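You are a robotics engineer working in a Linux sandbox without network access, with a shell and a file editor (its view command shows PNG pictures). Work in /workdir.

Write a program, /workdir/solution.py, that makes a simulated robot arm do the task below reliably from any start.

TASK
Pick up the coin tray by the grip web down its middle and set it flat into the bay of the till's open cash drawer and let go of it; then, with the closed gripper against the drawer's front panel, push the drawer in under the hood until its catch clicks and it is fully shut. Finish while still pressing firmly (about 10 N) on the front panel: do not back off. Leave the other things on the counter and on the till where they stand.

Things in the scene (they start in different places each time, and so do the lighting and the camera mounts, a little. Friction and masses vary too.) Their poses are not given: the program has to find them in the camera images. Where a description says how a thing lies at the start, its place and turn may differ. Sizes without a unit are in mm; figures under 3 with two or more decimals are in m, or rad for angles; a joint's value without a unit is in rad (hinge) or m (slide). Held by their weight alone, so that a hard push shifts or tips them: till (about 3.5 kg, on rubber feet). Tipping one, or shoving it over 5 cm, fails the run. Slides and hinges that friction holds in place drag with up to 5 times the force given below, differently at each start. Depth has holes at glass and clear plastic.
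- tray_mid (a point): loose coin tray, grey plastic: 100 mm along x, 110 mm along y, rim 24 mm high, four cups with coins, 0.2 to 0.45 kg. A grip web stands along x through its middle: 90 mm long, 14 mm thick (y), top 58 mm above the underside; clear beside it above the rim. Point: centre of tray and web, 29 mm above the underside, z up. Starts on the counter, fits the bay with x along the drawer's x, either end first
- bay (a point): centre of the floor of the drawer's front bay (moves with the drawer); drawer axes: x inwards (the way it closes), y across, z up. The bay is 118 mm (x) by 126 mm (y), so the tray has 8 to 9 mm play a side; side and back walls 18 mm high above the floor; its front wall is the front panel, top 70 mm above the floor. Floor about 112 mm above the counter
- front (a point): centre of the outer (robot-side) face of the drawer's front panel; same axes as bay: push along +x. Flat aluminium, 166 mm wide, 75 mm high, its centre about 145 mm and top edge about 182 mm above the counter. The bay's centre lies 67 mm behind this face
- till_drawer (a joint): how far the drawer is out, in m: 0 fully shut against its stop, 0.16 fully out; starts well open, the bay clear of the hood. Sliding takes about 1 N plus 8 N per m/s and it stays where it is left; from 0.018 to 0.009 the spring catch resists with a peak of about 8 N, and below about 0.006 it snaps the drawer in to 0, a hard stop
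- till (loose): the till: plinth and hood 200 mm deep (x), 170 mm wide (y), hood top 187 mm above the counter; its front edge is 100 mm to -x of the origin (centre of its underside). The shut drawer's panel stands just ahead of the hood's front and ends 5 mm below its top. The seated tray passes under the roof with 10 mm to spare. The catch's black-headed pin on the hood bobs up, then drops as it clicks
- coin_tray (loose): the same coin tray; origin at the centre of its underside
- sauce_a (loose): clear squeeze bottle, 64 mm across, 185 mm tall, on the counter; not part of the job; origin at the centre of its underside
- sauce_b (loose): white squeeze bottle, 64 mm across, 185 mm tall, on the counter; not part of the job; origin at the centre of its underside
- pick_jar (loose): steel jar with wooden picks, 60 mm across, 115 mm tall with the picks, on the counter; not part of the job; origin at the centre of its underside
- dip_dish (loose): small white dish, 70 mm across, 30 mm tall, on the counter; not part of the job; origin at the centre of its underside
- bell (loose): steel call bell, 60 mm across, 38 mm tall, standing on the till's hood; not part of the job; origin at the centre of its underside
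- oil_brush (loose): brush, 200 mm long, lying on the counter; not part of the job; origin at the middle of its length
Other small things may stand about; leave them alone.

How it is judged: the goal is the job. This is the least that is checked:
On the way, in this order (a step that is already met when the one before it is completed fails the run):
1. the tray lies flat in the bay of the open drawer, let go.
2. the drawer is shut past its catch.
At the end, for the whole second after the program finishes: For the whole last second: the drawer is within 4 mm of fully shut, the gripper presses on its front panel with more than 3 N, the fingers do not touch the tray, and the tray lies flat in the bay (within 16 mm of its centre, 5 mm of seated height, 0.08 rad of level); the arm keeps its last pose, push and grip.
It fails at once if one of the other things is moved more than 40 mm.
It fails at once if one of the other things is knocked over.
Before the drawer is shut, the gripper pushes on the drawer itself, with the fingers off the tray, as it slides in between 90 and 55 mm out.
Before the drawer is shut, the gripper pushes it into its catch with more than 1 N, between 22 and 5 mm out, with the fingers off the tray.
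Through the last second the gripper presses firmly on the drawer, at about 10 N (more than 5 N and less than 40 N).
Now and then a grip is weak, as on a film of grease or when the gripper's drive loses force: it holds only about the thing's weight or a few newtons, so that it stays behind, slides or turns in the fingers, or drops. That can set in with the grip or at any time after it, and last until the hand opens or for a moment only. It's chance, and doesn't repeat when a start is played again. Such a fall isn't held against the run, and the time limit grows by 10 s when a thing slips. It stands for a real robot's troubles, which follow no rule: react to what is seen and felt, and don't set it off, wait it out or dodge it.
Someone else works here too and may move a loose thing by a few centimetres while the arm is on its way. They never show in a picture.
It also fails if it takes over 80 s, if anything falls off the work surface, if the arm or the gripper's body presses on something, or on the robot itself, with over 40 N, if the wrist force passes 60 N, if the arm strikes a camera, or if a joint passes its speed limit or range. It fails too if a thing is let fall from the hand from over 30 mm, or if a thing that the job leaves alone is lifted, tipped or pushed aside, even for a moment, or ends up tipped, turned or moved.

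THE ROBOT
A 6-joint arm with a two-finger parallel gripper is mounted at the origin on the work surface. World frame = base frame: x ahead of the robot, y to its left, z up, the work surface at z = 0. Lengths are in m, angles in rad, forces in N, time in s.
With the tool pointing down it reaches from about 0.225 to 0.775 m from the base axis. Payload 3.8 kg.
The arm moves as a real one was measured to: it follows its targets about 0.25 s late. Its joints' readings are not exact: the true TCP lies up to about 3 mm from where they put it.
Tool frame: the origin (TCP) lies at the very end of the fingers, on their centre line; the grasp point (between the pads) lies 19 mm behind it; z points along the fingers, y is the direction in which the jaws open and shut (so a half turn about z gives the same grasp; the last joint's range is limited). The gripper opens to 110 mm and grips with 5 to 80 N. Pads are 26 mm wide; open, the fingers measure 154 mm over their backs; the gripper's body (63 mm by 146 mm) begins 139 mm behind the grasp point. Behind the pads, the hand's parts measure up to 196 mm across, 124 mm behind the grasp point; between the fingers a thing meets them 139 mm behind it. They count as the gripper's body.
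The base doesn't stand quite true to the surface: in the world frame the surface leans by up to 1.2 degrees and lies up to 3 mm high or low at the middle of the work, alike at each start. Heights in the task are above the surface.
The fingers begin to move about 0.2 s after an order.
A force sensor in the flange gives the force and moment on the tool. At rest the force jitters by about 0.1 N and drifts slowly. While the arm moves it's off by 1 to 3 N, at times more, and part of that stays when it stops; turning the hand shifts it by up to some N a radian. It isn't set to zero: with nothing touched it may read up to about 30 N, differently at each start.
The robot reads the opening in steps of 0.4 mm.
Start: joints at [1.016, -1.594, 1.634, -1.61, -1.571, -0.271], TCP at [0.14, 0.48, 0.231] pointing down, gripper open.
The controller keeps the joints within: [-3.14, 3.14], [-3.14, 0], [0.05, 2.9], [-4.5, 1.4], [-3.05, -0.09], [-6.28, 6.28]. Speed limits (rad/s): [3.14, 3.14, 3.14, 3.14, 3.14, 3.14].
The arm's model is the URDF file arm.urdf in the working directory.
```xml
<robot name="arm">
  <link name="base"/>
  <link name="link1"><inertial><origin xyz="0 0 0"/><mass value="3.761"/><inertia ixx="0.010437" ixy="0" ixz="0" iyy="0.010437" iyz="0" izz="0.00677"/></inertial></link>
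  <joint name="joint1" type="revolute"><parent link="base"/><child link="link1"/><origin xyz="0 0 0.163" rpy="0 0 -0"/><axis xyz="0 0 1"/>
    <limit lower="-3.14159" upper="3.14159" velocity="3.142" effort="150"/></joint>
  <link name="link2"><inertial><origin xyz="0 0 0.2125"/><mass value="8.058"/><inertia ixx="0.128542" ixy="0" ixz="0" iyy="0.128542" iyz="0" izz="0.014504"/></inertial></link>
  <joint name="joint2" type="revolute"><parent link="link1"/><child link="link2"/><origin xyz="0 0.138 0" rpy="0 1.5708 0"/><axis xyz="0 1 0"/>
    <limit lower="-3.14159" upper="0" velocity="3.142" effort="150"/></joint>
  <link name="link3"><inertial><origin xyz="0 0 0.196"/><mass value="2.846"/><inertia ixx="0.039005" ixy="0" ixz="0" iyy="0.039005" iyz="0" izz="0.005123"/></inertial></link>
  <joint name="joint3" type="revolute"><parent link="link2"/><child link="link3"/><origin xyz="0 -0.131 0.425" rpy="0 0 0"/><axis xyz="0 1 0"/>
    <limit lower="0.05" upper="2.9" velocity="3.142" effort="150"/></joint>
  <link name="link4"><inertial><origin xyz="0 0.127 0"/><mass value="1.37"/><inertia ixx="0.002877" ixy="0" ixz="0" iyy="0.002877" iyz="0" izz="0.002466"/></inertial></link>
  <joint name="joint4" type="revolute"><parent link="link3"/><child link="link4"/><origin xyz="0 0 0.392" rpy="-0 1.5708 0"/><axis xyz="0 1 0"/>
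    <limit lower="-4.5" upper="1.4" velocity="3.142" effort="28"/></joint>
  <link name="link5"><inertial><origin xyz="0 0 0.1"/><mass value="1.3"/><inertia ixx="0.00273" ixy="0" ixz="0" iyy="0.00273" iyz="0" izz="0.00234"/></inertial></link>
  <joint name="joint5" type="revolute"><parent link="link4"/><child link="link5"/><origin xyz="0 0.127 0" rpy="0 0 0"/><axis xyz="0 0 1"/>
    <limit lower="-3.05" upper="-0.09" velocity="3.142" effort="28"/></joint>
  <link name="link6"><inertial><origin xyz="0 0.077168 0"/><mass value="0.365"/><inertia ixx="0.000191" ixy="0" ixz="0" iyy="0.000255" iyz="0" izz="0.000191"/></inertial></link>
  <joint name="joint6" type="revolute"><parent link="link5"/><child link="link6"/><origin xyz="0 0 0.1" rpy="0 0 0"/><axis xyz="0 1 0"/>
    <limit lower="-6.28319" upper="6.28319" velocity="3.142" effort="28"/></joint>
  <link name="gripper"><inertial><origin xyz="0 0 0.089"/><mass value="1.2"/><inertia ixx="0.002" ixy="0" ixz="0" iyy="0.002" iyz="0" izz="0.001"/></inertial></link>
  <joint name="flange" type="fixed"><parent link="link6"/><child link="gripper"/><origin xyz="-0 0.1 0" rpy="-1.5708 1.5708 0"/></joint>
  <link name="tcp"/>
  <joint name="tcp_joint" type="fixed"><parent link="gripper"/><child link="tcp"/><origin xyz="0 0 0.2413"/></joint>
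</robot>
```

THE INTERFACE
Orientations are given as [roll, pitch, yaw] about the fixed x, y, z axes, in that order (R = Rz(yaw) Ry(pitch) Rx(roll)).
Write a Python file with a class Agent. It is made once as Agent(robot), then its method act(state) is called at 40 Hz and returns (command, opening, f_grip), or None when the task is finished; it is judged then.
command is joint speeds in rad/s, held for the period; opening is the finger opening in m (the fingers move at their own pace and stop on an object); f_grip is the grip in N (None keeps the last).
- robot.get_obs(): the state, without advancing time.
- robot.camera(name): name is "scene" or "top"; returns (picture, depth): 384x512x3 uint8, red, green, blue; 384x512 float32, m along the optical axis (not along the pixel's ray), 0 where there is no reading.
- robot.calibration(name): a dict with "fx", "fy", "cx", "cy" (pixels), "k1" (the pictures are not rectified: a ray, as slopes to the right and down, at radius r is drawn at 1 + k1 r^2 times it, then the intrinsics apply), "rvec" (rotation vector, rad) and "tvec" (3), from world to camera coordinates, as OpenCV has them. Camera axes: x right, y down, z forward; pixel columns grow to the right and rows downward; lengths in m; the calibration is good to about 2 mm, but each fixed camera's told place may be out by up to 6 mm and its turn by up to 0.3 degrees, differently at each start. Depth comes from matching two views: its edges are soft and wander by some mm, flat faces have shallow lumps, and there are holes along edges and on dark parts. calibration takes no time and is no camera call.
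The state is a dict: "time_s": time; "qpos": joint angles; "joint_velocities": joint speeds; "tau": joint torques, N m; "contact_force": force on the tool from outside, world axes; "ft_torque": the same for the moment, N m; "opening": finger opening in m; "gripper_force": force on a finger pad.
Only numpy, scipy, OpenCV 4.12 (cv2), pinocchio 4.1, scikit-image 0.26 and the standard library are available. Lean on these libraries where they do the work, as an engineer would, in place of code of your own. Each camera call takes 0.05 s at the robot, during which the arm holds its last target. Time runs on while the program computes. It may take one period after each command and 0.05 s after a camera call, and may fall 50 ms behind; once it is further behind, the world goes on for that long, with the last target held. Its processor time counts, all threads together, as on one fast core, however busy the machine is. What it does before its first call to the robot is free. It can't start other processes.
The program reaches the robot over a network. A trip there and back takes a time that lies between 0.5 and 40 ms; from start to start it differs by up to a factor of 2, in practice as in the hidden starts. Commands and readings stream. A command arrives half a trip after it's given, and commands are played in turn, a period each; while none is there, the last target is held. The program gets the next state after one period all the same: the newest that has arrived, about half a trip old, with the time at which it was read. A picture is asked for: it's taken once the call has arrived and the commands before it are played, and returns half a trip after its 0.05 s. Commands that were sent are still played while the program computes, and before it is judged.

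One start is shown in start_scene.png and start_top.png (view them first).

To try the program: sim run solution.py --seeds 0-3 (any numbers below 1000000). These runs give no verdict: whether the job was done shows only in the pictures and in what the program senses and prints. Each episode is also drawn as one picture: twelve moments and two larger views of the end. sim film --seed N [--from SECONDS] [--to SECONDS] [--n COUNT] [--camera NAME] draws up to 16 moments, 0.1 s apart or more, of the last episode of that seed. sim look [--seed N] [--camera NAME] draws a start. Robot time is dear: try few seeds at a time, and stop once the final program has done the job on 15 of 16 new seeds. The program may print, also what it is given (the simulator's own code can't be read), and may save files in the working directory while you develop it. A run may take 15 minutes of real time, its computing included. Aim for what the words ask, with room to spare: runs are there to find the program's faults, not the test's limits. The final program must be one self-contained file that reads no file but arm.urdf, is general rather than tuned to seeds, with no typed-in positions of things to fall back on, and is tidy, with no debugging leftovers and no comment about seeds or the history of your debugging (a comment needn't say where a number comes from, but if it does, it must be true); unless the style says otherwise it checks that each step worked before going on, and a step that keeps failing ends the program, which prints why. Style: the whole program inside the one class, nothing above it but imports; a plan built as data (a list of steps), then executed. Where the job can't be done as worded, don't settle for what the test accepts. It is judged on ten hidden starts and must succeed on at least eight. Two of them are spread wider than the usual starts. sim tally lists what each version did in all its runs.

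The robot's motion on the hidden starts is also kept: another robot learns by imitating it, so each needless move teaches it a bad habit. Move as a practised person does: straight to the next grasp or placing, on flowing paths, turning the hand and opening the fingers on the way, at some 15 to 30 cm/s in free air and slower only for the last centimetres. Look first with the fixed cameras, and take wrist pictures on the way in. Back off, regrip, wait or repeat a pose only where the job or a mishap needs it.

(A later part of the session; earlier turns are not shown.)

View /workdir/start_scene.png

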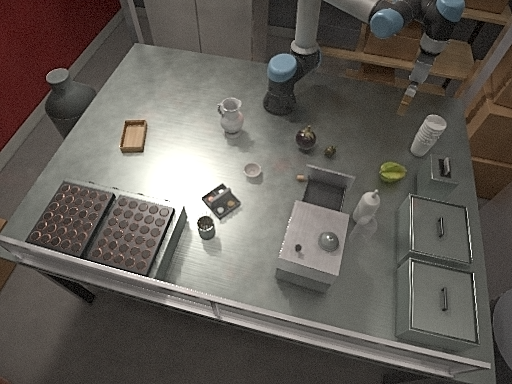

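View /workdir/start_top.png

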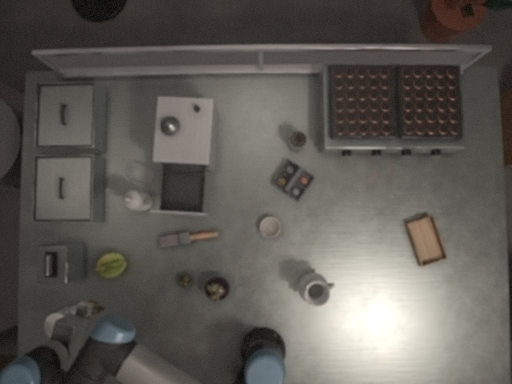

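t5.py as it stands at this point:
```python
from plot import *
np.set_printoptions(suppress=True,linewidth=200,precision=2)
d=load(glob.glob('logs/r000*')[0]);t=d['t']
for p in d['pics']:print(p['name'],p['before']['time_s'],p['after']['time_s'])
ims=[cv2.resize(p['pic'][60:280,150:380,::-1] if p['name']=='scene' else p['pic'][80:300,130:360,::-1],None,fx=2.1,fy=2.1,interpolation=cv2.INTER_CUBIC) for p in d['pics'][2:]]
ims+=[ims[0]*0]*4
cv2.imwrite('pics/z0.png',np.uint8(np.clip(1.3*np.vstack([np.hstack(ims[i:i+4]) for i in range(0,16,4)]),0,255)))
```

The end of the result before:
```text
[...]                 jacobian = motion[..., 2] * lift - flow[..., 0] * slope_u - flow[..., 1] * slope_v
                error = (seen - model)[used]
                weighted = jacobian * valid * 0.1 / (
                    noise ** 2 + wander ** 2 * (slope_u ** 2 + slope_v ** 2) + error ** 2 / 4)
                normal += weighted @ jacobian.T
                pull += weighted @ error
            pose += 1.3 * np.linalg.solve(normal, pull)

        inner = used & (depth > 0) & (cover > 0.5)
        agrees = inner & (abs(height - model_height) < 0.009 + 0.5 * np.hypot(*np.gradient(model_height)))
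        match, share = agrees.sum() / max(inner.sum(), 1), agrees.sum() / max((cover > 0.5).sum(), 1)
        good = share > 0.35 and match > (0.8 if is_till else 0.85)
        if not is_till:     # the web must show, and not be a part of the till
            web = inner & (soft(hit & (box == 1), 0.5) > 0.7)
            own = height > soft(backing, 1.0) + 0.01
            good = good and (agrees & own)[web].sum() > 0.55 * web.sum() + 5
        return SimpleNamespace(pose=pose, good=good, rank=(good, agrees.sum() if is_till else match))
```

```bash
cd /workdir; sim run solution.py --seeds 1008-1015 | sed 's/(forces smoothed.*limit)//' | grep -v -e printed: -e drawn; sim tally | tail -5; python3 - <<'E'
import cv2,glob,numpy as np
ims=[]
for s in range(1000,1016):
    im=cv2.imread(sorted(glob.glob(f'pics/film_*_{s}.png'))[-1])
    a=cv2.resize(im[675+90:675+350,120:380],(480,480));cv2.putText(a,str(s),(5,25),0,.8,(0,255,255),2);ims.append(a)
cv2.imwrite('pics/z0.png',np.uint8(np.clip(1.3*np.vstack([np.hstack(ims[i:i+4]) for i in range(0,16,4)]),0,255)))
E
```

View /workdir/pics/z0.png

View /workdir/pics/film_52_1007.png

```text
seed 1008: ran (15.21 s, 0.59 s of it while the program computed)
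  peaks : {'wrist_N': 9.53, 'joint_speed': 0.3}; upsets: ['coin_tray was moved 19 mm at 3.3 s']
    The tray is in the drawer and the drawer is shut.
seed 1009: ran (15.74 s, 0.61 s of it while the program computed)
  peaks : {'wrist_N': 10.99, 'joint_speed': 0.48}; upsets: ['coin_tray was moved 32 mm at 3.5 s']
    The tray is in the drawer and the drawer is shut.
seed 1010: ran (15.8 s, 0.52 s of it while the program computed)
  peaks : {'wrist_N': 9.85, 'joint_speed': 0.39}
    The tray is in the drawer and the drawer is shut.
seed 1011: ran (16.21 s, 0.62 s of it while the program computed)
  peaks : {'wrist_N': 10.82, 'joint_speed': 0.33}; upsets: ['coin_tray was moved 32 mm at 3.9 s']
    The tray is in the drawer and the drawer is shut.
seed 1012: ran (14.56 s, 0.5 s of it while the program computed)
  peaks : {'wrist_N': 10.78, 'joint_speed': 0.4}
    The tray is in the drawer and the drawer is shut.
seed 1013: ran (16.51 s, 0.57 s of it while the program computed)
  peaks : {'wrist_N': 10.99, 'joint_speed': 0.28}; upsets: ['coin_tray was moved 30 mm at 4.0 s']
    The tray is in the drawer and the drawer is shut.
seed 1014: ran (15.52 s, 0.49 s of it while the program computed)
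  peaks : {'wrist_N': 11.13, 'joint_speed': 0.44}
    The tray is in the drawer and the drawer is shut.
seed 1015: ran (17.34 s, 0.56 s of it while the program computed)
  peaks : {'wrist_N': 10.51, 'joint_speed': 0.31}; upsets: ['coin_tray was moved 29 mm at 4.1 s']
    The tray is in the drawer and the drawer is shut.
8 run
version 6, dev.py: 2 runs, on seeds 6-7; peak wrist force 11 N, highest fall 0 mm, largest shift of a thing to be left alone 0 mm
version 7, dev.py: 8 runs, on seeds 12-19; peak wrist force 11 N, highest fall 0 mm, largest shift of a thing to be left alone 0 mm
version 8, dev.py: 6 runs, on seeds 20-25; peak wrist force 25 N, highest fall 120 mm, largest shift of a thing to be left alone 310 mm
version 9, dev.py: 5 runs, on seeds 26-30; peak wrist force 17 N, highest fall 164 mm, largest shift of a thing to be left alone 10 mm
version 10, solution.py as it stands: 16 runs, on seeds 1000-1015; peak wrist force 12 N, highest fall 0 mm, largest shift of a thing to be left alone 0 mm
```

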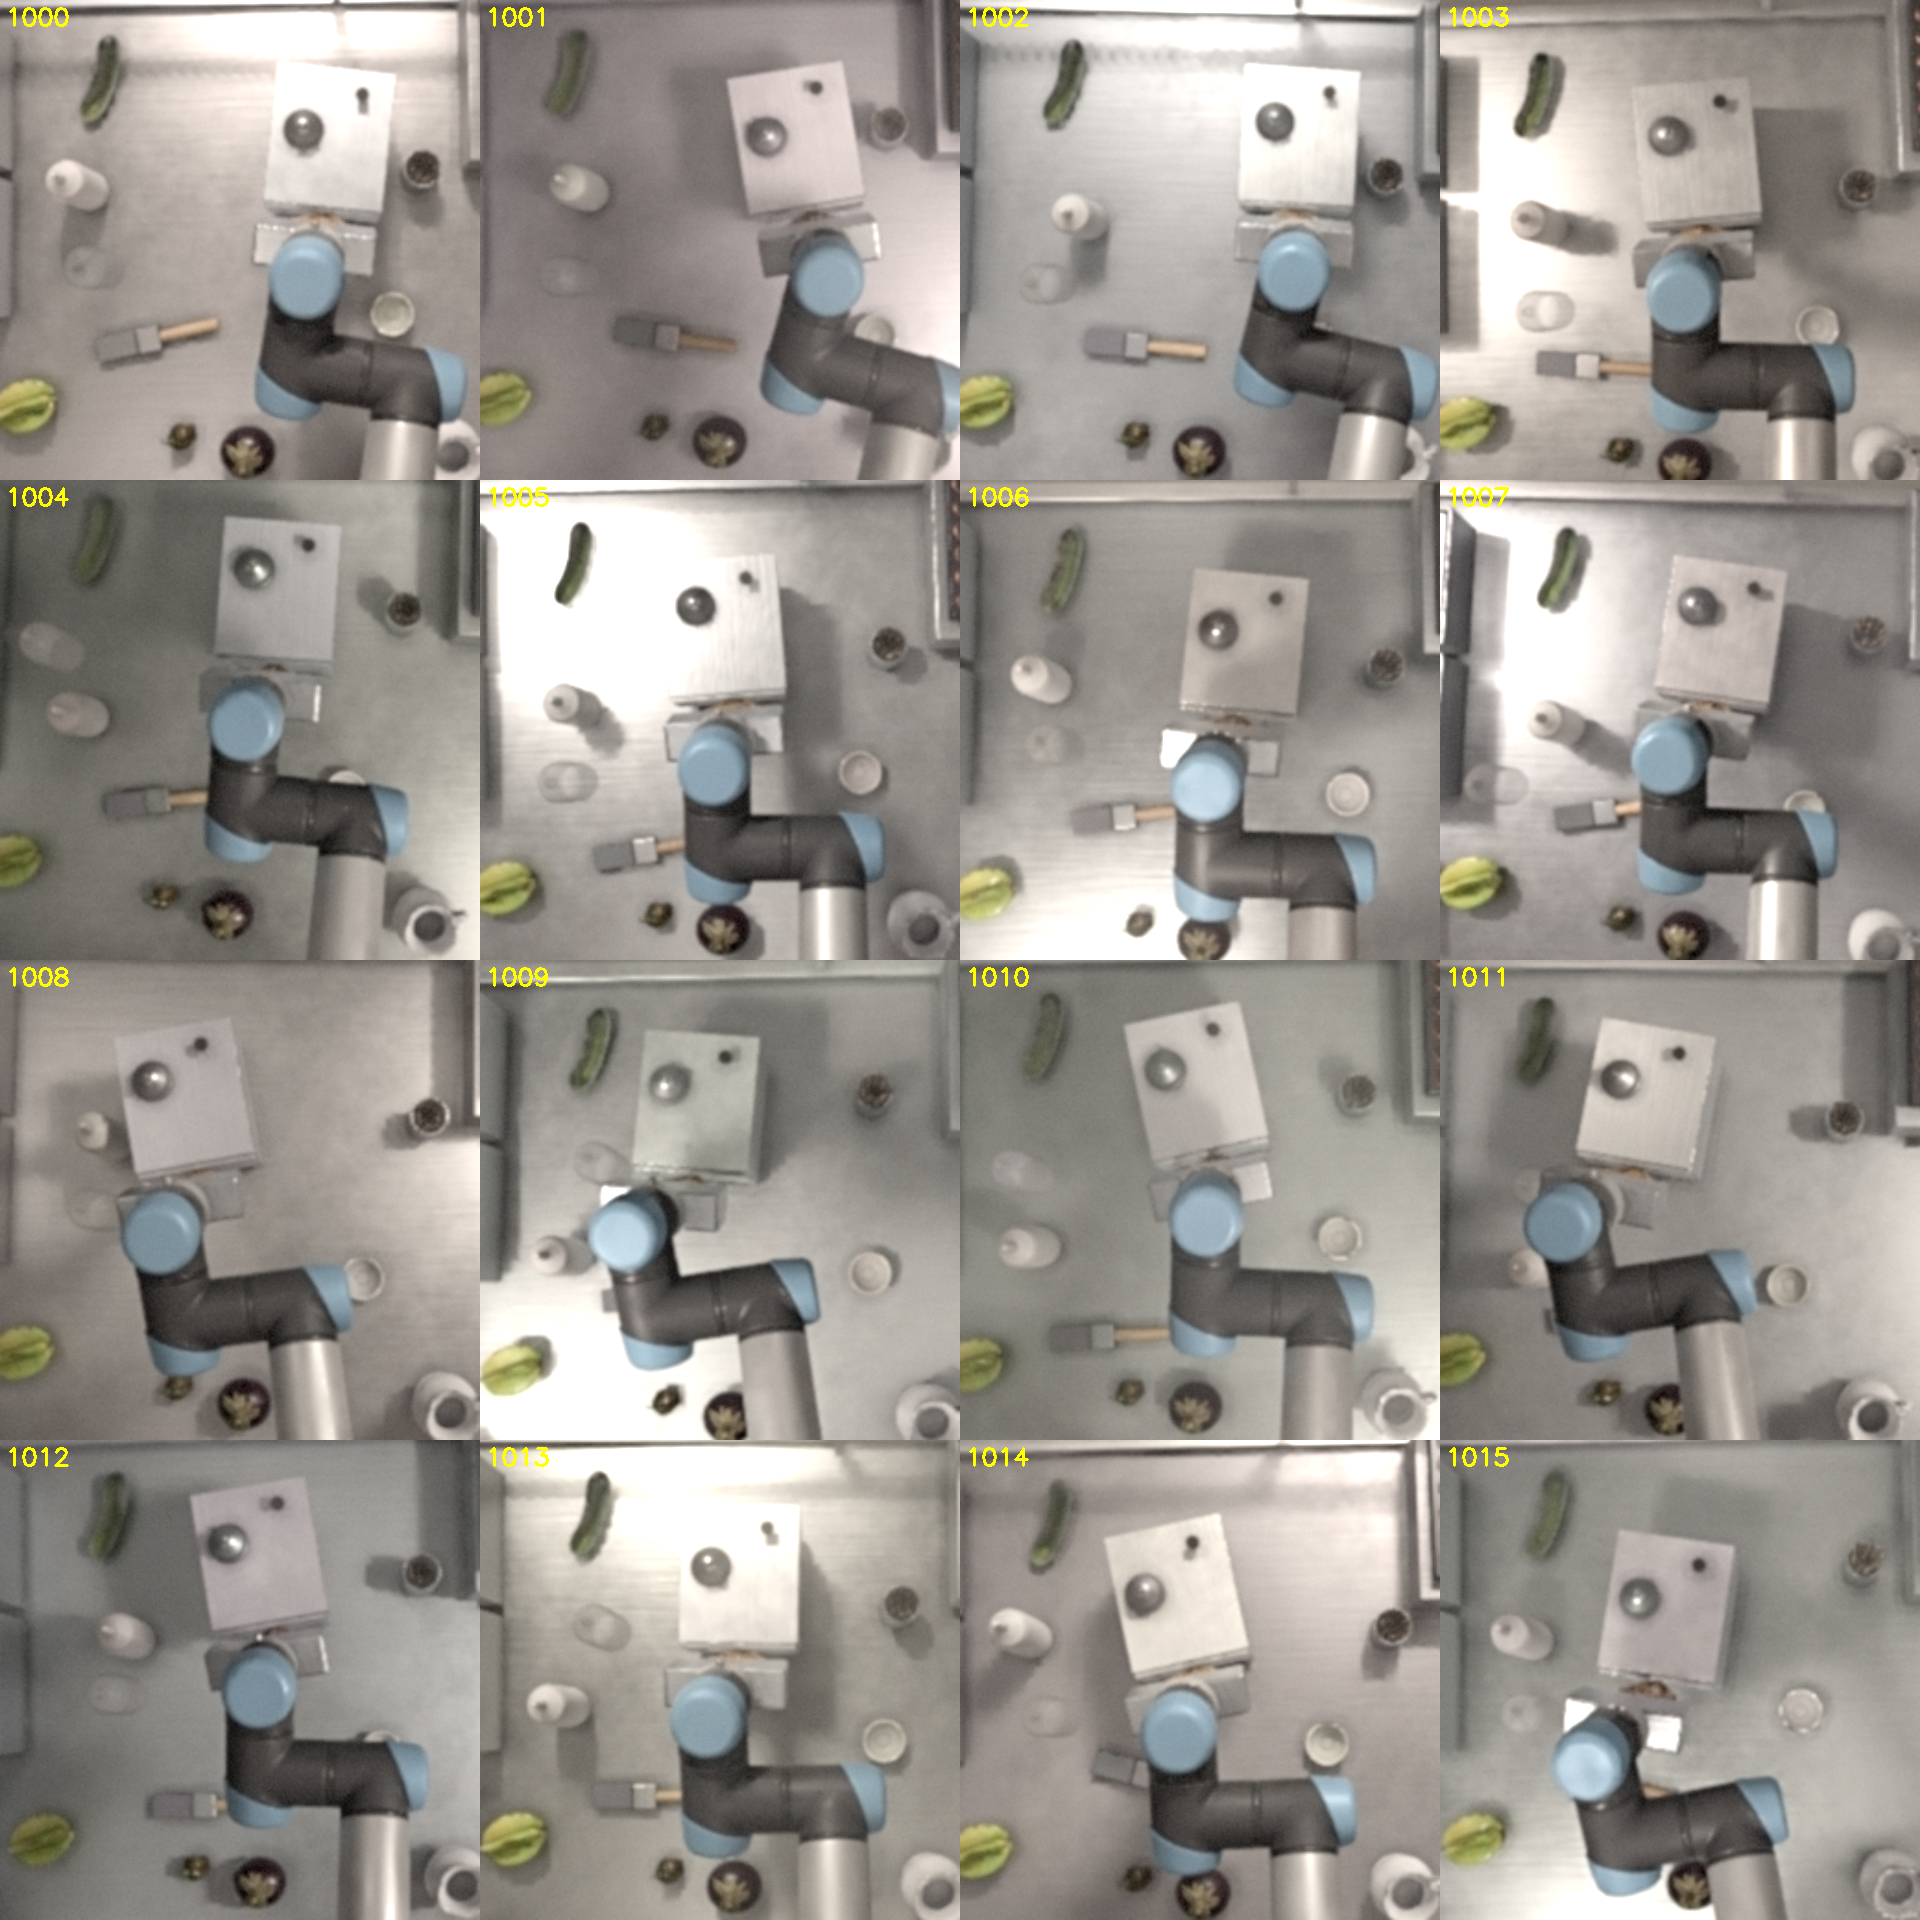

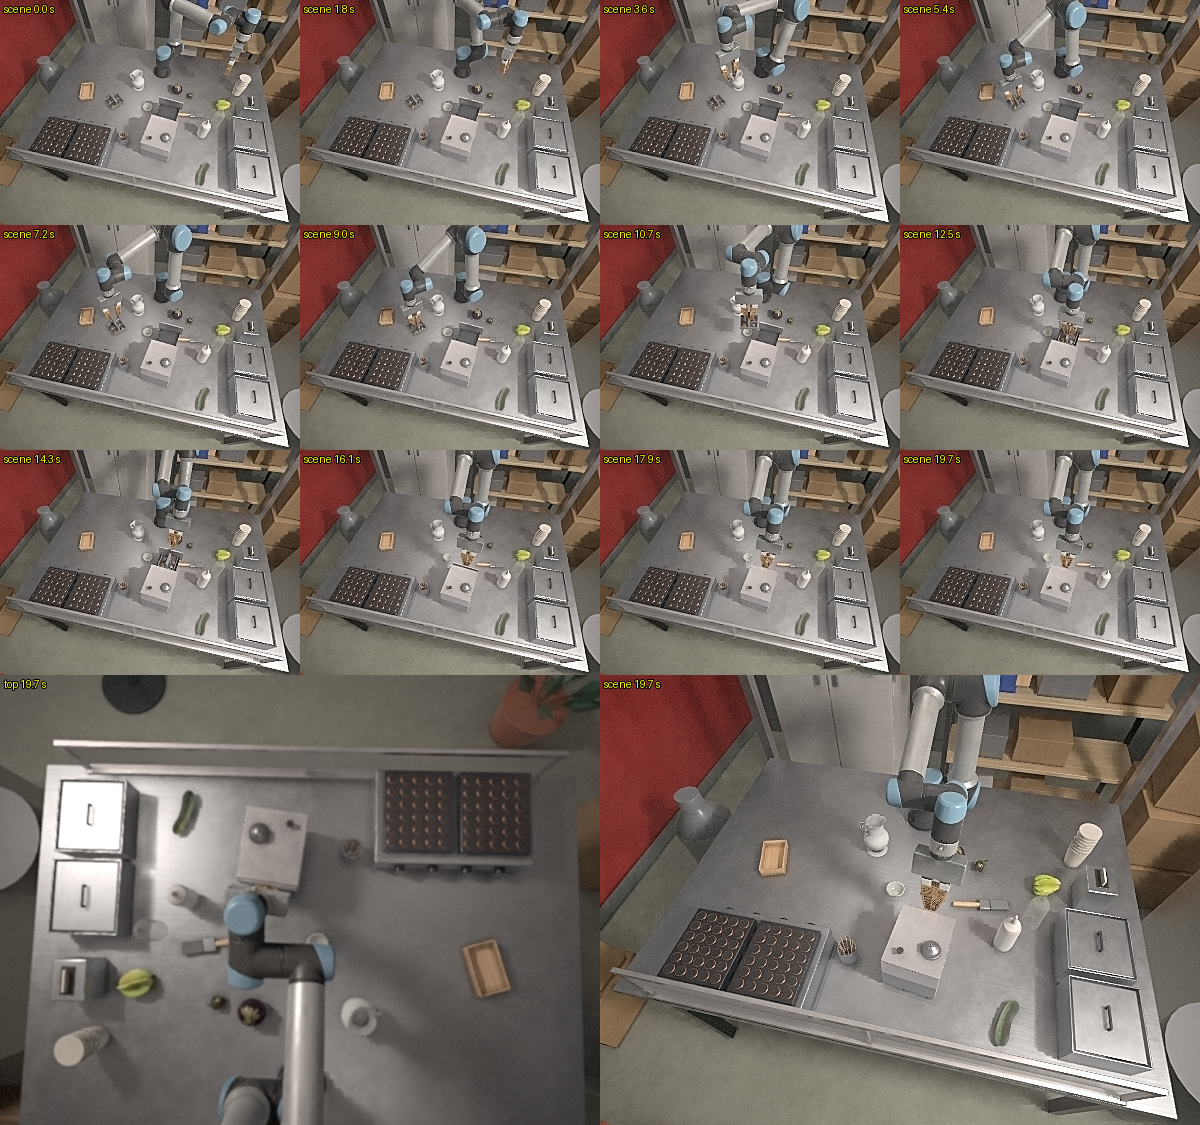

